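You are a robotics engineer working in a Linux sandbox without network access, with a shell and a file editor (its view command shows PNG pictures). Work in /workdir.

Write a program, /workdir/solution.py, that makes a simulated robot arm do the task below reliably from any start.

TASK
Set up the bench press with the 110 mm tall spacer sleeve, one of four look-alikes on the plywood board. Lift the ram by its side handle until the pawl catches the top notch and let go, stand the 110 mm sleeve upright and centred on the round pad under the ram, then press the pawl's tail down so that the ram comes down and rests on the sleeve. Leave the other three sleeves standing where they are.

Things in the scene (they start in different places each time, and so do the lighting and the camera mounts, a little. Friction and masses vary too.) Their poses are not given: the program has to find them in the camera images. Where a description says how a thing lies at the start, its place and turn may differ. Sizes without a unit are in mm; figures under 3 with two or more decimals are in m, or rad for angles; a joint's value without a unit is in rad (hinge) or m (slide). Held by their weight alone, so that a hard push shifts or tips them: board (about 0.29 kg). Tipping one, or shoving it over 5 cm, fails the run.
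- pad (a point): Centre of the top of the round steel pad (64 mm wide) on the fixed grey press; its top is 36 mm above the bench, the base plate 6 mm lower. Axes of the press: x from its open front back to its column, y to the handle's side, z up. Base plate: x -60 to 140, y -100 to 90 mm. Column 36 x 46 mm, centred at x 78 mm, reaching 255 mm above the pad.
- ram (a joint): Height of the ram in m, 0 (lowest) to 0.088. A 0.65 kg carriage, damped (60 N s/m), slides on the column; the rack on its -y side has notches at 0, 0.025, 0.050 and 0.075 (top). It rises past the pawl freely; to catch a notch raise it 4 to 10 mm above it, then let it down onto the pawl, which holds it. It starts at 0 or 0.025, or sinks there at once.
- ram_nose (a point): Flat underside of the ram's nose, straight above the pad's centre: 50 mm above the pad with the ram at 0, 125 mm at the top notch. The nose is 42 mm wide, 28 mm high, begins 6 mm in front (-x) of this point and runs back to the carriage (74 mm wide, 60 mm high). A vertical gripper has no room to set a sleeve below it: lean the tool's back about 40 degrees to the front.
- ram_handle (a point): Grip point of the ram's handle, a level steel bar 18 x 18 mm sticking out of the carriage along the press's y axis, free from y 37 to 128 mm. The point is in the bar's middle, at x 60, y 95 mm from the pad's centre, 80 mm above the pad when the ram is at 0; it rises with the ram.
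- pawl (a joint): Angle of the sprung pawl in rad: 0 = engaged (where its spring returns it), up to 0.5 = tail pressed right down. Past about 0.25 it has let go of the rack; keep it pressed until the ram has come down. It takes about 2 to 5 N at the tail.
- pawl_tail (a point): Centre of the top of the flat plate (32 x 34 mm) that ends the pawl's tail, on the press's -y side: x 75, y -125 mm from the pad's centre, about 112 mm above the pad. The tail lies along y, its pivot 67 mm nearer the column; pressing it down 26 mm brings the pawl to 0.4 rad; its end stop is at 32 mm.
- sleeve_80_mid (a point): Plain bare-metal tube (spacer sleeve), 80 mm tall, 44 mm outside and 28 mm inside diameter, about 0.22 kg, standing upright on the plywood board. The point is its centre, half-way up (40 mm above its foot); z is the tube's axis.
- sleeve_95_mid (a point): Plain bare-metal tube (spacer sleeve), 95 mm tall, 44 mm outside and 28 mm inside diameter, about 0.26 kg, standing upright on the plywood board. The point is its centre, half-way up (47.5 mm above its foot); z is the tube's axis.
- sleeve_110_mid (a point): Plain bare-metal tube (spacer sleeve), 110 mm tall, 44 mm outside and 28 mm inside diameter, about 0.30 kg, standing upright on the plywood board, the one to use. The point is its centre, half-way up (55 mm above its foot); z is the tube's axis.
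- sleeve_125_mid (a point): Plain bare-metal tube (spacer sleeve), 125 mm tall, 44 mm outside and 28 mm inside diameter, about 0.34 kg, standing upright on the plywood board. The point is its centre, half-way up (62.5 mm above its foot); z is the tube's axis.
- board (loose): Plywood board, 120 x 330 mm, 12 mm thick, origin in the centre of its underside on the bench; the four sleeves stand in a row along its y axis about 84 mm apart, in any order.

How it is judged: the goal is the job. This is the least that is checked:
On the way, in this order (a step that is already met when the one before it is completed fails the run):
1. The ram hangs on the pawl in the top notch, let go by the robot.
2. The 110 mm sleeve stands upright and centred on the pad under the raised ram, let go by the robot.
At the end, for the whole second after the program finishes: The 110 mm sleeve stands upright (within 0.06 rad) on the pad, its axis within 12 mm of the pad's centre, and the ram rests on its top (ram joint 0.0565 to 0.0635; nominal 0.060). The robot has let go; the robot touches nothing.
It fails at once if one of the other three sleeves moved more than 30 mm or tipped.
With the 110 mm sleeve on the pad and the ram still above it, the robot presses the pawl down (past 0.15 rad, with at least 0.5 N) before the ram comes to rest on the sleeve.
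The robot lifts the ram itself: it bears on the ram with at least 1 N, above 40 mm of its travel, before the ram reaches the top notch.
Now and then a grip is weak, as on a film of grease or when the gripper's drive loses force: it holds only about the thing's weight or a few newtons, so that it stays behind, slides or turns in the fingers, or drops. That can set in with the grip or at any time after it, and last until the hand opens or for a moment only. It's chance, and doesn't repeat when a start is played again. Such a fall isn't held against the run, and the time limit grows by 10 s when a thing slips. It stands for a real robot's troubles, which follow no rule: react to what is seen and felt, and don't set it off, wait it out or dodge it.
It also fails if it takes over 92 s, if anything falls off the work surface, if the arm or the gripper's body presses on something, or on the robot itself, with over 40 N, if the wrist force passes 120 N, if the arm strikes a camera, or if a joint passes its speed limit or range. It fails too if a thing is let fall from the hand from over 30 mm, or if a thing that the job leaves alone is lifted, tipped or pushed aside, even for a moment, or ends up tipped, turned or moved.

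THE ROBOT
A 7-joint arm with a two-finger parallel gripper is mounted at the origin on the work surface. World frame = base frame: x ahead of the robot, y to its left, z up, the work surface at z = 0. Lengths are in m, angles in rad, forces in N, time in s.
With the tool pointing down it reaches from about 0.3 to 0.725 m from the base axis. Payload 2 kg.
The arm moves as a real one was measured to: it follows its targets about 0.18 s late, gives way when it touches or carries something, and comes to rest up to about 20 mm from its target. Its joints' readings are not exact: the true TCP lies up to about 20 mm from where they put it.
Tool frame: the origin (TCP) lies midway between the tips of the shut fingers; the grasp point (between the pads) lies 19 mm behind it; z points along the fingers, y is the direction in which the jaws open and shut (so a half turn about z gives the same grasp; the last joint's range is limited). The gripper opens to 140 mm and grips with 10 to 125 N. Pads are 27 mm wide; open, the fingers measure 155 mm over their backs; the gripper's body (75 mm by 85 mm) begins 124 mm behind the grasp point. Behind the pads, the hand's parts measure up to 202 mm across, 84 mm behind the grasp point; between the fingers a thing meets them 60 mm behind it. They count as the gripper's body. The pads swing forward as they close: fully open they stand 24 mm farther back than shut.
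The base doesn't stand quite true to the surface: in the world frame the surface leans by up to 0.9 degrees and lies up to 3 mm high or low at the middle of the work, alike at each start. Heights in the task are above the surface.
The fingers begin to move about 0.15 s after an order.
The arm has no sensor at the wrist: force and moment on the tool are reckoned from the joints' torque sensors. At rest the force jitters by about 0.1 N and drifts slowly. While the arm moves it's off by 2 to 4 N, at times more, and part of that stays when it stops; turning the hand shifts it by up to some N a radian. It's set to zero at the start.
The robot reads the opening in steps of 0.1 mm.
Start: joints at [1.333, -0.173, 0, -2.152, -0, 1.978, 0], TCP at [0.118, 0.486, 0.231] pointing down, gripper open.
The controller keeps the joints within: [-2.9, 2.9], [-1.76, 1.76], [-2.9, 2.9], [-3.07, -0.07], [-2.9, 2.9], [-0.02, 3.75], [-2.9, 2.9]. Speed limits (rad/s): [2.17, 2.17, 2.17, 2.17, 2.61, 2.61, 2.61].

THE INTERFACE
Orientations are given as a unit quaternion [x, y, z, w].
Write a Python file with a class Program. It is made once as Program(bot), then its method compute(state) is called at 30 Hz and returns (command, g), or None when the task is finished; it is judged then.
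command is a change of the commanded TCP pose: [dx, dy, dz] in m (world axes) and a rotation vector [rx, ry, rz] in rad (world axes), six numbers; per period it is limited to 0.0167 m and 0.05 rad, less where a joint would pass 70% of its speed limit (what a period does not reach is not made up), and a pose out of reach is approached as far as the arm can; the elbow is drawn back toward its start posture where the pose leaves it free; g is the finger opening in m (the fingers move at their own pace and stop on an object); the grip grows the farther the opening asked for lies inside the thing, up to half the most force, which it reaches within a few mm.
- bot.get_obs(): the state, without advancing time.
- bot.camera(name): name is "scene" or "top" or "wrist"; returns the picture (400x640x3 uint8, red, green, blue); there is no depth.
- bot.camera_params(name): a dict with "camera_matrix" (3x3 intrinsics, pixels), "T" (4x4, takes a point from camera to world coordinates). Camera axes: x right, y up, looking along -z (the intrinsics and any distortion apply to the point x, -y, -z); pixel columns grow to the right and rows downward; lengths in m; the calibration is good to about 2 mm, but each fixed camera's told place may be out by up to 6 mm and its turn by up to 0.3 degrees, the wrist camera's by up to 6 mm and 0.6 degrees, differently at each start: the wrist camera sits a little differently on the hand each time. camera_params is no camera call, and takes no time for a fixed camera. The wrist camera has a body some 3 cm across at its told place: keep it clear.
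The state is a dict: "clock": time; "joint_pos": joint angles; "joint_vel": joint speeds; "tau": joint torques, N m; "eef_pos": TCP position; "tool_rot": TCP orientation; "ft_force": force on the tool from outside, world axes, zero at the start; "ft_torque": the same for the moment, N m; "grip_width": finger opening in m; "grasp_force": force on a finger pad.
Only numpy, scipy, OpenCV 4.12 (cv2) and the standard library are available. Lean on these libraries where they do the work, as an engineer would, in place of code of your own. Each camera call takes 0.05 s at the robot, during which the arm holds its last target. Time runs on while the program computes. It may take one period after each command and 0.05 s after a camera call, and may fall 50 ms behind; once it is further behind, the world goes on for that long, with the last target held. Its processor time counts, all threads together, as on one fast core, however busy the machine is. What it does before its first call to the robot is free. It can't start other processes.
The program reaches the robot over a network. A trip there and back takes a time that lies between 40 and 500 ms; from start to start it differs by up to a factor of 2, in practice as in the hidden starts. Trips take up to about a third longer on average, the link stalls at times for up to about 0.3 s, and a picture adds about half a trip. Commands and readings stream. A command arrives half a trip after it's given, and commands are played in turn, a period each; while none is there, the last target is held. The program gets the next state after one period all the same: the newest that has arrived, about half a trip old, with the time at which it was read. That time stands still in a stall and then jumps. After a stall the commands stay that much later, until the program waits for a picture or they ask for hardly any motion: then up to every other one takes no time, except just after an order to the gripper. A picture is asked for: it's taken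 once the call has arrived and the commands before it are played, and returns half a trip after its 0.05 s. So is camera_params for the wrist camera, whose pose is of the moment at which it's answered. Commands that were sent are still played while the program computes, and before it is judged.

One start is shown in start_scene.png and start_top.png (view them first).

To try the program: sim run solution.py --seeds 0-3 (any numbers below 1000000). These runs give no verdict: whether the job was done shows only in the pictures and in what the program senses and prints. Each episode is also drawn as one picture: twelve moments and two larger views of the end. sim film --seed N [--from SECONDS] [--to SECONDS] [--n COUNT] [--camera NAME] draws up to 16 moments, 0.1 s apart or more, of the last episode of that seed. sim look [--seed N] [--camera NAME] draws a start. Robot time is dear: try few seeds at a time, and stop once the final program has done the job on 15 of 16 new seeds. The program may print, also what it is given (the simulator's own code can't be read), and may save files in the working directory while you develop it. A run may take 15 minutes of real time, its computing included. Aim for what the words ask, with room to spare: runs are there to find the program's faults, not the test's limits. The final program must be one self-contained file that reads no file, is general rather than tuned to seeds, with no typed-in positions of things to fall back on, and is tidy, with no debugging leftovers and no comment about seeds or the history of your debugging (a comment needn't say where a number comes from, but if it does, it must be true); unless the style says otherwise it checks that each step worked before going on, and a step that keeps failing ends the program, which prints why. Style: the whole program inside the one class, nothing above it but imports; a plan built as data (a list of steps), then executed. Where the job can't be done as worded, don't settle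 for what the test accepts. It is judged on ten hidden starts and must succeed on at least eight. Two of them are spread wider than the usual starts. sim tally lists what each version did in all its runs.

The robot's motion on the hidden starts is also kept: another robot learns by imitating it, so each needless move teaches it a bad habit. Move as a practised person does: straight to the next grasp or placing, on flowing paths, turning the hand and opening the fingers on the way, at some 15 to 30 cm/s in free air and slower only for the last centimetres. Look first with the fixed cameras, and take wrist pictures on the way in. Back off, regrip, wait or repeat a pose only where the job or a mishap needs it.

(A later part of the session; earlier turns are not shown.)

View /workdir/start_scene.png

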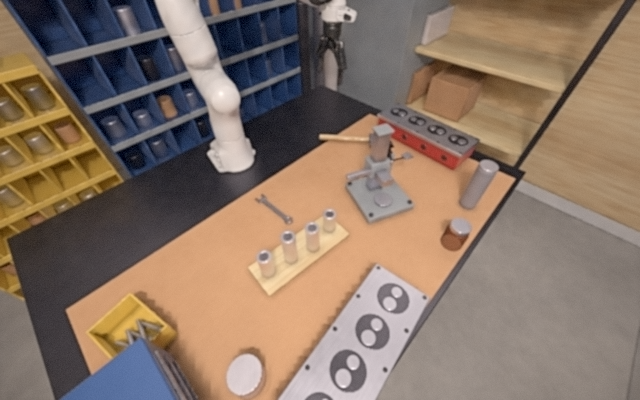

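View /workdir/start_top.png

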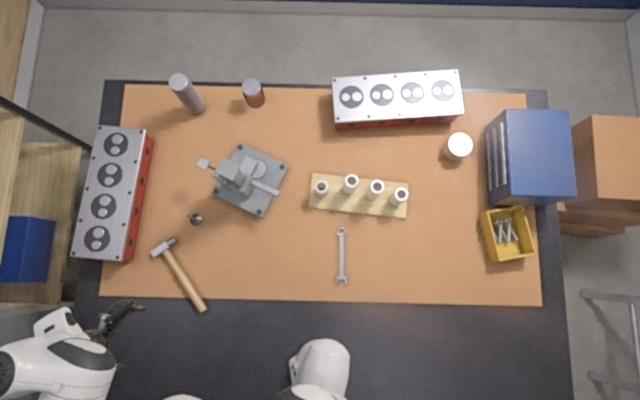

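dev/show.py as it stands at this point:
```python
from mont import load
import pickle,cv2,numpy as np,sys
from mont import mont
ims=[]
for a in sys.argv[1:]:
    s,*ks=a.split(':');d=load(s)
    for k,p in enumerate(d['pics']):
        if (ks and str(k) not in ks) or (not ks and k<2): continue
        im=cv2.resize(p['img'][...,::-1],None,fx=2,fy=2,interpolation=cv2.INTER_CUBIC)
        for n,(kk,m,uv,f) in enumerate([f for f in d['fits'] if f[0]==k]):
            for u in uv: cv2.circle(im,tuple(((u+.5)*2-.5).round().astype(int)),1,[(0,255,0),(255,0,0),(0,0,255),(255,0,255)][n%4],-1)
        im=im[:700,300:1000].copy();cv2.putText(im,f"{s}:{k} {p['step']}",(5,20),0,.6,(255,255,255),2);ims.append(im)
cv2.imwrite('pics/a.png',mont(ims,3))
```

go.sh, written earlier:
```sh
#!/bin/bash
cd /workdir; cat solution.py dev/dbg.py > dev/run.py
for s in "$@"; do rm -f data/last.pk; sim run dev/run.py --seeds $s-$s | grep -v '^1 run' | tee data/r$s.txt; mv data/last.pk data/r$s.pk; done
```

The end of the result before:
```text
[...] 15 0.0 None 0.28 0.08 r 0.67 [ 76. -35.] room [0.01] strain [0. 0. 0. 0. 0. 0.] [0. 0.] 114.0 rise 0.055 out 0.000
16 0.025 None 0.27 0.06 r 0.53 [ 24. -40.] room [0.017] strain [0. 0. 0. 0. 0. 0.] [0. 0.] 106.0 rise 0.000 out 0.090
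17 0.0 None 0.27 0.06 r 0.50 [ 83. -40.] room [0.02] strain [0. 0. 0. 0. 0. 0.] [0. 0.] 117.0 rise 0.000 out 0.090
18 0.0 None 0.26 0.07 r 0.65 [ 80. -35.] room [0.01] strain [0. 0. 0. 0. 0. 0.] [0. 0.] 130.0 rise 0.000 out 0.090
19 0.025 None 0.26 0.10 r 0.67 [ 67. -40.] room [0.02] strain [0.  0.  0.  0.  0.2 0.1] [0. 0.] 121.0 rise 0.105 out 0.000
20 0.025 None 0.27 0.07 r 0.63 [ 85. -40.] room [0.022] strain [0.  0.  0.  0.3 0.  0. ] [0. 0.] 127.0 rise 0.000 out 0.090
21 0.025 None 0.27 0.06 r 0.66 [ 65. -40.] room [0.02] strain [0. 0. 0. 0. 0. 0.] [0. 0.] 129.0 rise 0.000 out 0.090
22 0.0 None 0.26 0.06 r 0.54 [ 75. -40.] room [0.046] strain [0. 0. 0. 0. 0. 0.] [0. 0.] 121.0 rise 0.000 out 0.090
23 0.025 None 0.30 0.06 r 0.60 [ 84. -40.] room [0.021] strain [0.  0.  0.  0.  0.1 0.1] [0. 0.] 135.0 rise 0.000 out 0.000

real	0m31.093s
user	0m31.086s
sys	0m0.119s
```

```bash
cd /workdir && F="('carry',1.6,12,0.047)" dev/go.sh 11; dev/go.sh 14 15
```

```text
seed 11: ran (25.49 s, 0.95 s of it while the program computed)
  peaks (forces smoothed over 0.04 s; joint_speed as a share of its limit): {'wrist_N': 16.12, 'joint_speed': 0.51}
  printed:
    0.0 survey the bench
       pic 0.14 moved 0.0   pic 0.19 moved 0.0   press d [-0.1  1.3 -0.8] rot [-0.   0.1  2.4] ram 0.0 m [0.52, 0.49]
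       press d [ 0.7 -4.1 -5. ] rot [ 0.  -0.   0.6] ram 0.0 m [0.48, 0.42]
    0.6 sight the handle
       pic 0.32 moved 1.1   press d [21.9 -4.8 -1.2] rot [ 0.7 -0.4 -0.9] ram 0.0 m [0.42, 0.34]
    4.7 grip the handle
    6.7 hang the ram on the top notch
       pic 0.20 moved 0.1   press d [-1.   0.5  3.8] rot [ 0.1 -0.8 -0.3] ram 0.075 m [0.3, 0.3, 0.38, 0.44]
    11.4 sight the sleeve
       pic 0.34 moved 2.3   sleeves d [  5.9 -10.9  -9.4] [  4.5 -13.   -8. ] m [0.51, 0.63, 0.64] pick [ 80.5 -40. ]
    15.4 grip the sleeve
    18.7 carry the sleeve to the press
    Could not carry the sleeve to the press: it slipped out of the fingers.
       pic 0.25 moved 1.4Giving up at 'carry the sleeve to the press': the sleeve is not standing anywhere in sight.
seed 11 drawn, picture: /workdir/pics/film_41_11.png
seed 14: ran (33.19 s, 1.57 s of it while the program computed)
  peaks (forces smoothed over 0.04 s; joint_speed as a share of its limit): {'wrist_N': 16.57, 'joint_speed': 0.51}
  printed:
    0.0 survey the bench
       pic 0.16 moved 0.0   pic 0.18 moved 0.0   press d [ 2.7  1.9 -0.4] rot [ 0.1 -0.1  1.1] ram 0.0 m [0.53, 0.51]
       press d [-9.6  1.5  0.3] rot [ 0.  -0.  -2.5] ram 0.0 m [0.39, 0.33]
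    0.6 sight the handle
       pic 0.22 moved 2.2   press d [ 16.7 -10.7   0.6] rot [ 0.9 -1.9 -1.6] ram 0.0 m [0.44, 0.34]
    4.4 grip the handle
    6.5 hang the ram on the top notch
       pic 0.22 moved 0.1   press d [-1.1  0.9  2. ] rot [-0.7 -0.   0.5] ram 0.075 m [0.29, 0.35, 0.35, 0.43]
    11.2 sight the sleeve
       pic 0.20 moved 1.4   sleeves d [ -4.   -9.7 -12.9] [ -3.5  -9.7 -13.4] m [0.42, 0.54, 0.53] pick [112.6 -35. ]
    14.8 grip the sleeve
    17.6 carry the sleeve to the press
       pic 0.33 moved 1.7   sleeve d [ 4.1 -4.2  9.1] rot [-1.5  1.1 -0. ] onpress [-59.7  53.6 145.6] [-59.8  55.5  35.6] m [0.62]
       press d [-10.   -4.4  -9.1] rot [-1.   1.  -0.5] m 0.39
    20.9 bring the sleeve under the ram
       pic 0.20 moved 1.8   sleeve d [-0.5  0.3 -0.5] rot [-0.2 -0.2  0. ] onpress [  0.5   2.6 118. ] [1.2 2.3 8. ] m [0.46]
       press d [ 2.  -1.3  4.6] rot [-0.1 -0.3  0.2] m 0.44
    23.6 stand the sleeve on the pad
       pic 0.21 moved 0.8   press d [-0.4  0.4  0.4] rot [0. 0. 0.] m 0.44
       sleeve d [-2.1 -2.1  0.8] rot [0.7 0.7 0. ] onpress [  1.7   2.5 110.9] [3.2 1.4 0.9] m [0.47]
    25.2 sight the pawl
       pic 0.22 moved 2.9   press d [6.9 6.1 6.2] rot [ 0.7 -0.8  0.3] m 0.35
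    28.6 trip the pawl
       pic 0.23 moved 0.4   press d [ 1.4 -1.6 -0. ] rot [ 0.  -0.1  0. ] ram 0.06 m [0.3, 0.33, 0.4, 0.36]
    Done: the ram rests on the 110 mm sleeve.
seed 14 drawn, picture: /workdir/pics/film_42_14.png
seed 15: ran (31.87 s, 1.64 s of it while the program computed)
  peaks (forces smoothed over 0.04 s; joint_speed as a share of its limit): {'wrist_N': 16.46, 'joint_speed': 0.5}
  printed:
    0.0 survey the bench
       pic 0.15 moved 0.0   pic 0.15 moved 0.0   press d [ 3.8  0.4 -0.8] rot [ 0.2 -0.  -0.7] ram 0.0 m [0.52, 0.5]
       press d [ 0.8 -2.4 -1.1] rot [ 0.1 -0.1  0.1] ram 0.0 m [0.43, 0.36]
    0.6 sight the handle
       pic 0.18 moved 2.5   press d [ 14.6 -10.3   0.4] rot [ 0.3 -1.3 -0.9] ram 0.0 m [0.39, 0.36]
    4.7 grip the handle
    6.8 hang the ram on the top notch
       pic 0.33 moved 0.5   press d [-2.   0.6  2.7] rot [-0.8 -0.5 -0.1] ram 0.075 m [0.31, 0.37, 0.38, 0.45]
    10.8 sight the sleeve
       pic 0.19 moved 2.1   sleeves d [  0.9 -11.1  -6.5] [ -0.6 -14.   -3.3] m [0.49, 0.6, 0.63] pick [ 75.5 -35. ]
    14.1 grip the sleeve
    16.6 carry the sleeve to the press
       pic 0.19 moved 1.2   sleeve d [-0.6  1.6  2. ] rot [-1.   1.5  0. ] onpress [-43.   60.  137.4] [-36.6  63.   27.6] m [0.64]
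       press d [-10.8  -0.7 -10.2] rot [ 0.5  1.2 -0.6] m 0.38
    19.9 bring the sleeve under the ram
       pic 0.17 moved 1.5   sleeve d [-0.4  1.3 -0.9] rot [-0. -0.  0.] onpress [  0.2   1.8 116.9] [0.5 2.9 6.9] m [0.5]
       press d [1.4 0.  2.8] rot [-0.   0.3  0.2] m 0.39
    22.4 stand the sleeve on the pad
       pic 0.16 moved 0.6   press d [0.1 0.3 0. ] rot [0.8 0.4 0.1] m 0.39
       sleeve d [-4.4 -0.2  1.2] rot [-1.  -0.4  0. ] onpress [  3.8   2.2 111.2] [2.3 3.5 1.2] m [0.51]
    23.9 sight the pawl
       pic 0.21 moved 3.1   press d [7.3 2.7 6.4] rot [-0.4 -1.9 -0. ] m 0.41
    27.3 trip the pawl
       pic 0.23 moved 1.0   press d [ 0.2  1.2 -2.6] rot [ 0.   0.1 -0. ] ram 0.06 m [0.36, 0.37, 0.44, 0.41]
    Done: the ram rests on the 110 mm sleeve.
seed 15 drawn, picture: /workdir/pics/film_43_15.png
```

```bash
cd /workdir && python3 dev/show.py 11; sim film --seed 11 --from 19.5 --to 25 --n 12
```

View /workdir/pics/film_41_11.png

View /workdir/pics/a.png

```text
picture: /workdir/pics/part_2_11.png
```

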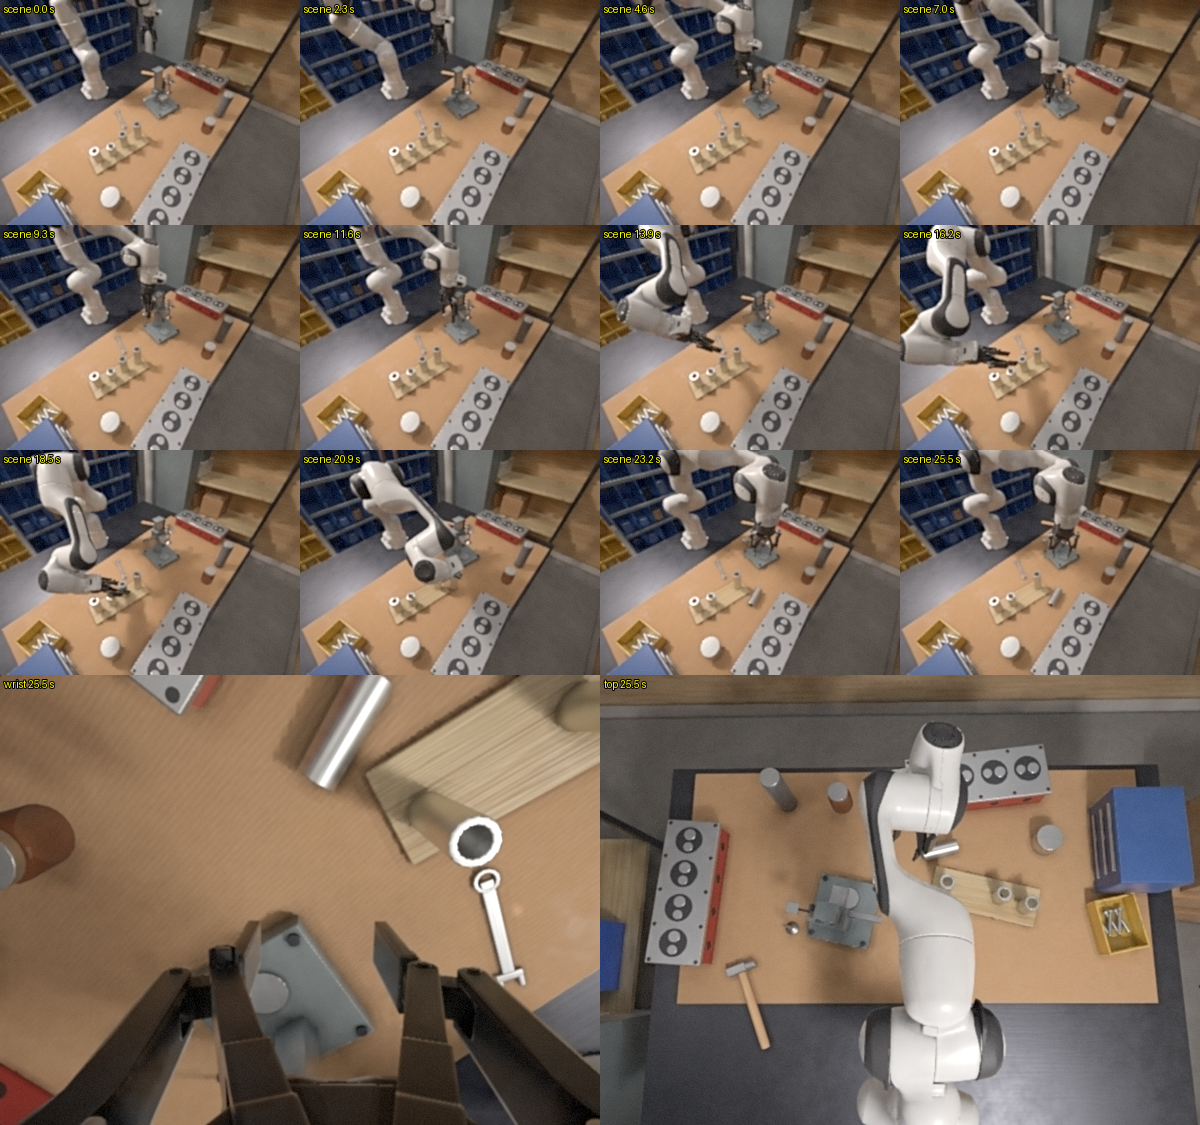

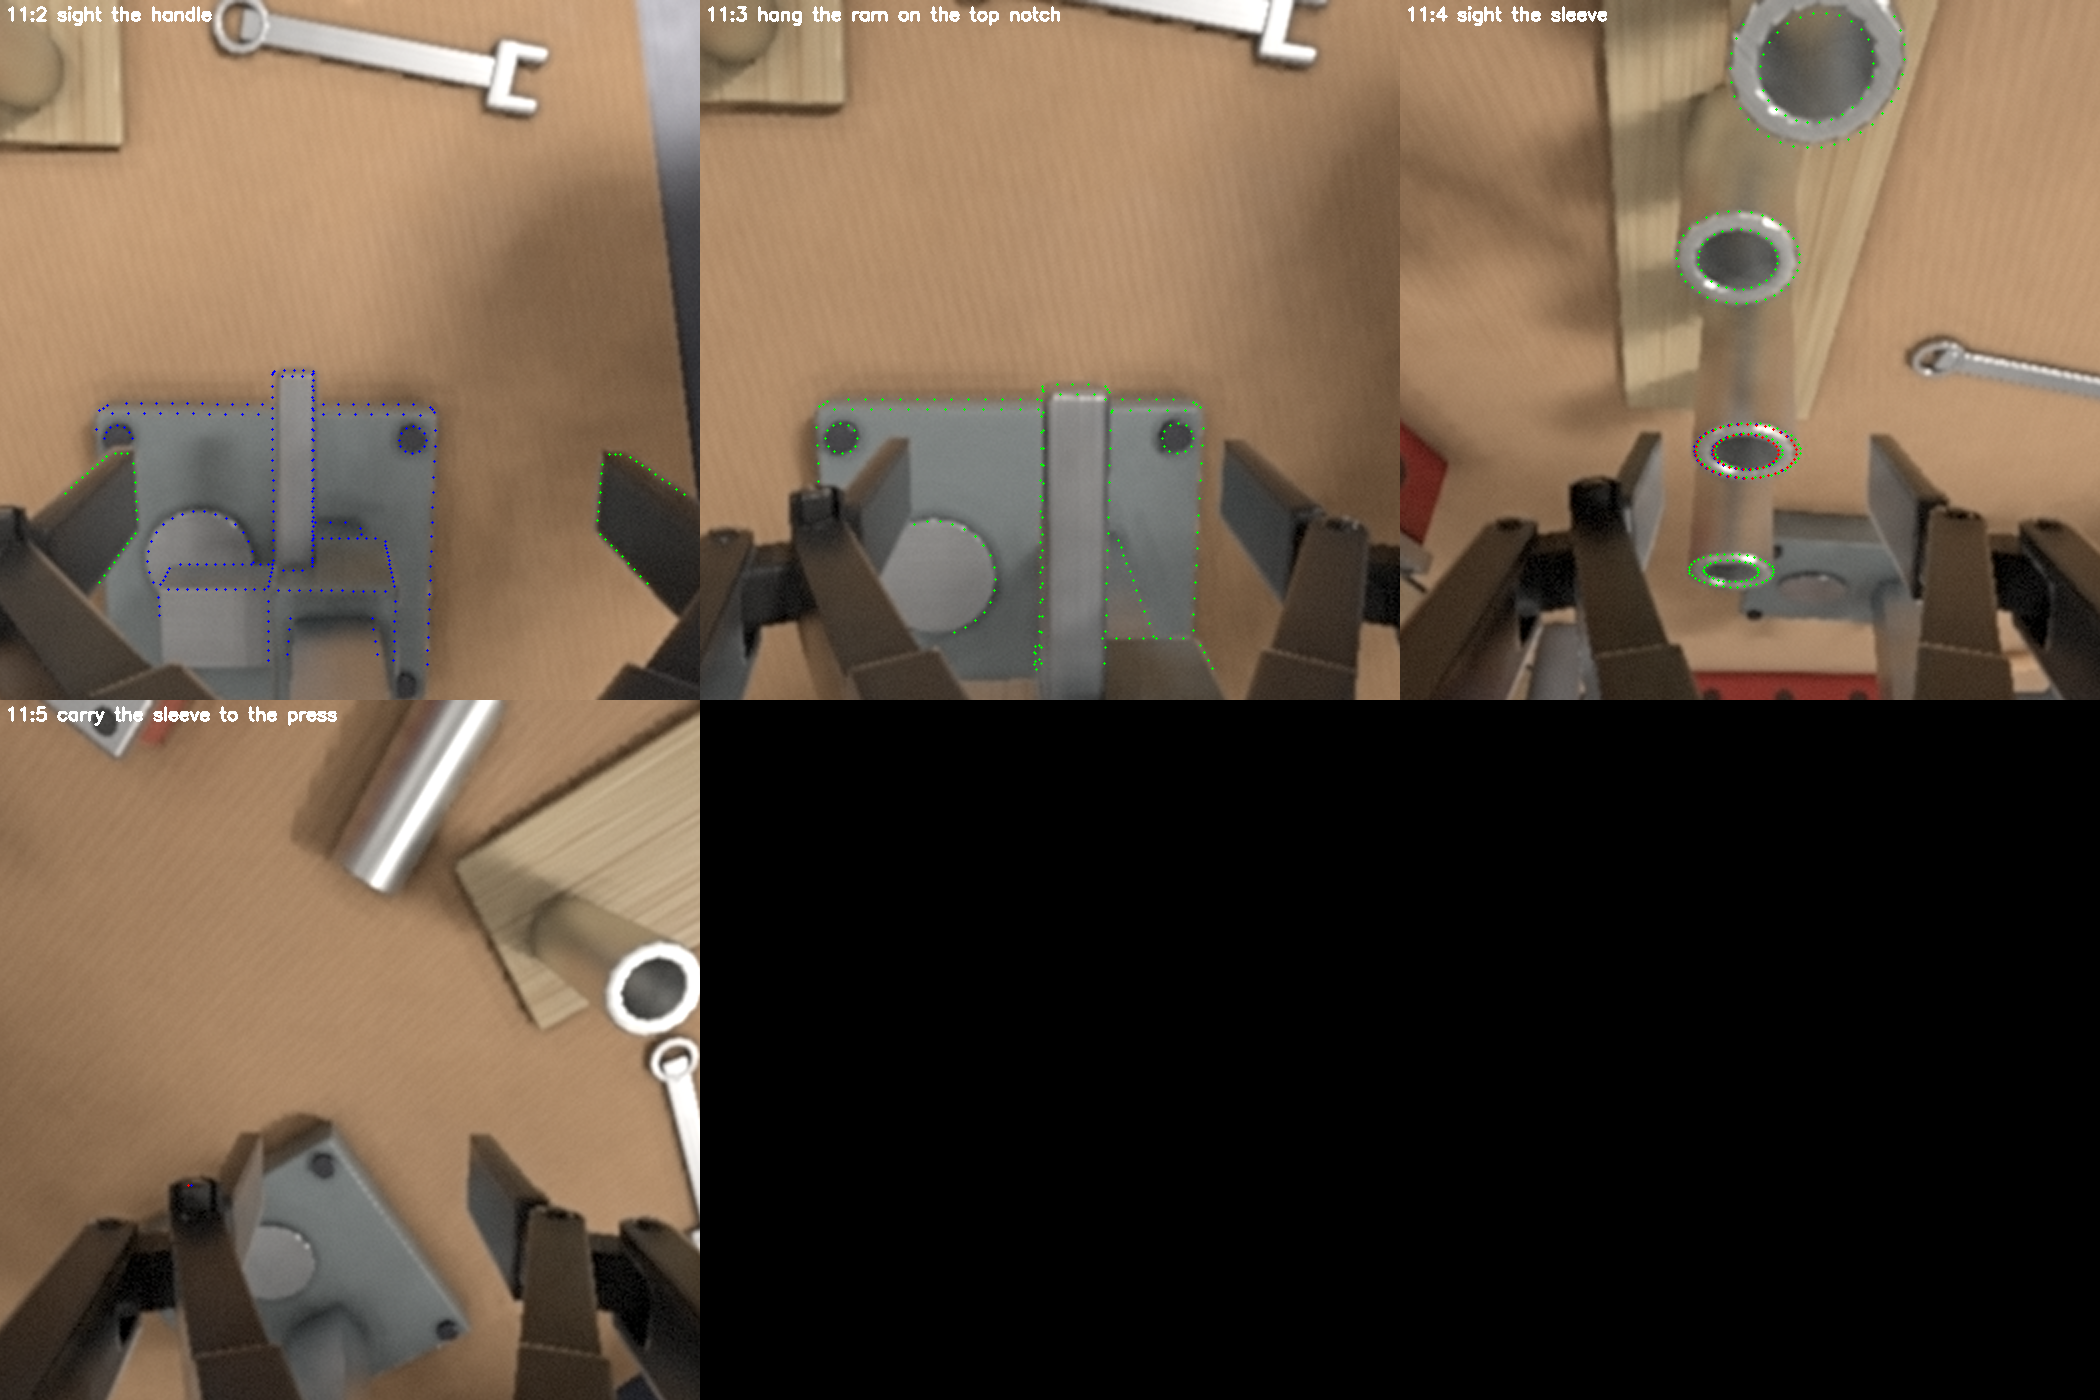

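```bash
cd /workdir && cat dev/tr.py; cat > dev/weak.py <<'E'
import pickle,glob,numpy as np,sys
for f in sorted(glob.glob('data/r*.pk')):
    if 'rough' in f: continue
    fh=open(f,'rb');L=[]
    try:
        while 1: L+=pickle.load(fh)['log']
    except Exception: pass
    o=[];on=False
    for l in L:
        st=l[1]
        hold=l[0].startswith(('hang','carry','bring')) and l[4]<.035
        if hold and st['grasp_force']<25: o.append((l[0][:5],round(st['clock'],2),round(float(st['grasp_force']),1),round(st['grip_width']*1000,1)))
    print(f,len(o),o[::max(1,len(o)//8)])
E
python3 dev/weak.py; cat data/r10.txt; python3 -c "
import pickle;d=pickle.load(open('data/s0.pkl','rb'));import numpy as np
from scipy.spatial.transform import Rotation as R
T=np.eye(4);T[:3,:3]=R.from_quat(d['state']['tool_rot']).as_matrix();T[:3,3]=d['state']['eef_pos'];print((np.linalg.inv(T)@d['wrist_p']['T']).round(3),d['wrist_p']['camera_matrix'],d['top_p']['T'],d['scene_p']['T'])"
```

```text
from mont import load
import pickle,numpy as np,sys
np.set_printoptions(precision=1,suppress=True,linewidth=220)
d=load(sys.argv[1]);a,b,n=map(float,sys.argv[2:5])
for name,st,g,tr,op,P,dl in d['log'][::int(n)]:
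    if a<=st['clock']<=b:
        f=lambda p:(P[:3,:3].T@(p-P[:3,3]))*1000
        print(name[:9],'%.2f'%st['clock'],f(g[:3]),'e',f(st['eef_pos'])-f(g[:3]),'t',P[:3,:3].T@tr[:3]*1000,'F',st['ft_force'],'w %.1f %.0f'%(st['grip_width']*1000,st['grasp_force']))
data/r0.pk 0 []
data/r1.pk 0 []
data/r10.pk 42 [('hang ', 7.56, 0.0, 19.3), ('hang ', 7.73, 0.9, 20.0), ('hang ', 7.9, 0.0, 20.0), ('hang ', 8.07, 0.0, 3.0), ('hang ', 8.23, 0.0, 3.0), ('hang ', 8.4, 0.0, 3.0), ('carry', 21.71, 7.6, 42.6), ('carry', 21.9, 4.9, 42.6), ('carry', 22.05, 4.7, 42.6)]
data/r11.pk 13 [('carry', 20.81, 0.0, 46.0), ('carry', 20.84, 0.0, 46.9), ('carry', 20.86, 0.0, 46.9), ('carry', 20.89, 0.0, 47.1), ('carry', 20.94, 0.0, 47.1), ('carry', 20.96, 0.0, 47.1), ('carry', 20.99, 0.0, 47.1), ('carry', 21.04, 0.0, 47.1), ('carry', 21.06, 0.0, 47.1), ('carry', 21.08, 0.0, 47.1), ('carry', 21.12, 0.0, 47.1), ('carry', 21.18, 0.0, 47.1), ('carry', 21.21, 0.0, 41.1)]
data/r14.pk 0 []
data/r15.pk 0 []
data/r2.pk 0 []
data/r3.pk 0 []
data/r4.pk 0 []
data/r5.pk 0 []
data/r6.pk 0 []
data/r7.pk 0 []
data/r8.pk 0 []
data/r9.pk 0 []
seed 10: ran (46.61 s, 2.9 s of it while the program computed)
  peaks (forces smoothed over 0.04 s; joint_speed as a share of its limit): {'wrist_N': 16.55, 'joint_speed': 0.44}
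  printed:
    0.0 survey the bench
       pic 0.12 moved 0.0   pic 0.14 moved 0.0   press d [-0.4 -2.2 -0.6] rot [ 0.3 -0.2 -0.3] ram 0.0 m [0.49, 0.45]
       press d [6.5 1.1 1.8] rot [0.1 0.1 0. ] ram 0.0 m [0.53, 0.45]
    0.5 sight the handle
       pic 0.22 moved 1.4   press d [ 18.5 -10.9   0.7] rot [ 0.2 -1.3 -1.2] ram 0.0 m [0.48, 0.38]
    4.7 grip the handle
    6.8 hang the ram on the top notch
       pic 0.22 moved 0.1   press d [-0.7  0.9  0.1] rot [-0.3  0.   0. ] ram 0.0 m [0.42, 0.39, 0.38, 0.38]
       pic 0.14 moved 0.0   press d [ 1.  -1.4  1.7] rot [-0. -0. -0.] ram 0.0 m [0.56, 0.48, 0.44, 0.43]
    Could not hang the ram on the top notch: the handle slipped, the ram is at 0 mm.
    10.3 grip the handle
    12.0 hang the ram on the top notch
       pic 0.18 moved 0.2   press d [ 0.2 -0.9  0.6] rot [-0.4 -0.  -0.5] ram 0.075 m [0.3, 0.35, 0.41, 0.44]
       pic 0.14 moved 0.0   press d [ 0.5 -1.9  1.4] rot [ 0.1 -0.1  0. ] ram 0.075 m [0.46, 0.44, 0.47, 0.56]
    15.6 sight the sleeve
       pic 0.16 moved 1.0   sleeves d [  0.5 -13.4  -9.9] [  0.5 -16.7  -7.3] m 0.60 0.75 pick [ 92.9 -35. ]
    19.0 grip the sleeve
    21.4 carry the sleeve to the press
       pic 0.16 moved 1.8   sleeve d [ -2.5   2.1 -11.7] rot [-0.   1.5  0. ] onpress [-33.7  62.9 123.2] [-31.8  63.2  13.2] m [0.66]
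       press d [-9.  -0.3 -6.6] rot [-1.8  0.2  0.2] m 0.53
    Could not carry the sleeve to the press: it has slid or turned in the fingers.
    28.0 sight the sleeve
       pic 0.22 moved 1.0   sleeves d [-1.3 -0.6 -4.2] [-1.1 -0.4 -5.7] m 0.64 0.64 pick [116.2 -35. ]
    29.9 grip the sleeve
    32.1 carry the sleeve to the press
       pic 0.14 moved 0.1   sleeve d [-0.9 -0.5  4.7] rot [1.  0.8 0. ] onpress [-46.3  66.1 137.3] [-47.5  62.9  27.3] m [0.63]
       press d [0.2 0.3 0.4] rot [0.  0.1 0.1] m 0.53
    34.1 bring the sleeve under the ram
       pic 0.17 moved 1.9   sleeve d [ 0.8 -1.   0.4] rot [ 0.3 -0.1  0. ] onpress [  0.9   5.  117.3] [0.9 1.7 7.3] m [0.47, 0.37, 0.32, 0.35, 0.35, 0.39, 0.29]
       press d [ 0.3 -1.5  3.1] rot [-0.  -0.3  0. ] m 0.44
    36.6 stand the sleeve on the pad
       pic 0.18 moved 0.1   press d [0.1 0.2 0.4] rot [ 0.2  0.  -0. ] m 0.44
       sleeve d [-1.6 -0.6 -0.3] rot [ 1.   0.5 -0. ] onpress [  1.6   0.7 109.8] [ 2.7 -1.1 -0.2] m [0.48, 0.36, 0.29, 0.4, 0.38, 0.38, 0.34]
    38.6 sight the pawl
       pic 0.16 moved 0.8   press d [7.3 2.2 6.2] rot [ 0.4 -0.4  0.8] m 0.36
    42.3 trip the pawl
       pic 0.16 moved 0.3   press d [ 0.3 -0.7 -0.6] rot [-0.1 -0.1 -0.1] ram 0.06 m [0.41, 0.42, 0.53, 0.41]
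    Done: the ram rests on the 110 mm sleeve.
seed 10 drawn, picture: /workdir/pics/film_39_10.png
[[ 0.    -0.98  -0.199 -0.066]
 [-1.    -0.001  0.001  0.008]
 [-0.001  0.199 -0.98  -0.223]
 [ 0.     0.     0.     1.   ]] [[346.8172443    0.         316.69217369]
 [  0.         346.8172443  197.05588444]
 [  0.           0.           1.        ]] [[ 0.01089477  0.98092766 -0.19406759  0.27713645]
 [-0.99988647  0.00866665 -0.01232648  0.01027049]
 [-0.01040947  0.19417985  0.98091071  1.24420855]
 [ 0.          0.          0.          1.        ]] [[ 0.7148241  -0.50585962  0.48283802  0.94459349]
 [ 0.69913338  0.5016954  -0.5094254  -0.45484544]
 [ 0.01546013  0.70171773  0.71228731  0.76919152]
 [ 0.          0.          0.          1.        ]]
```

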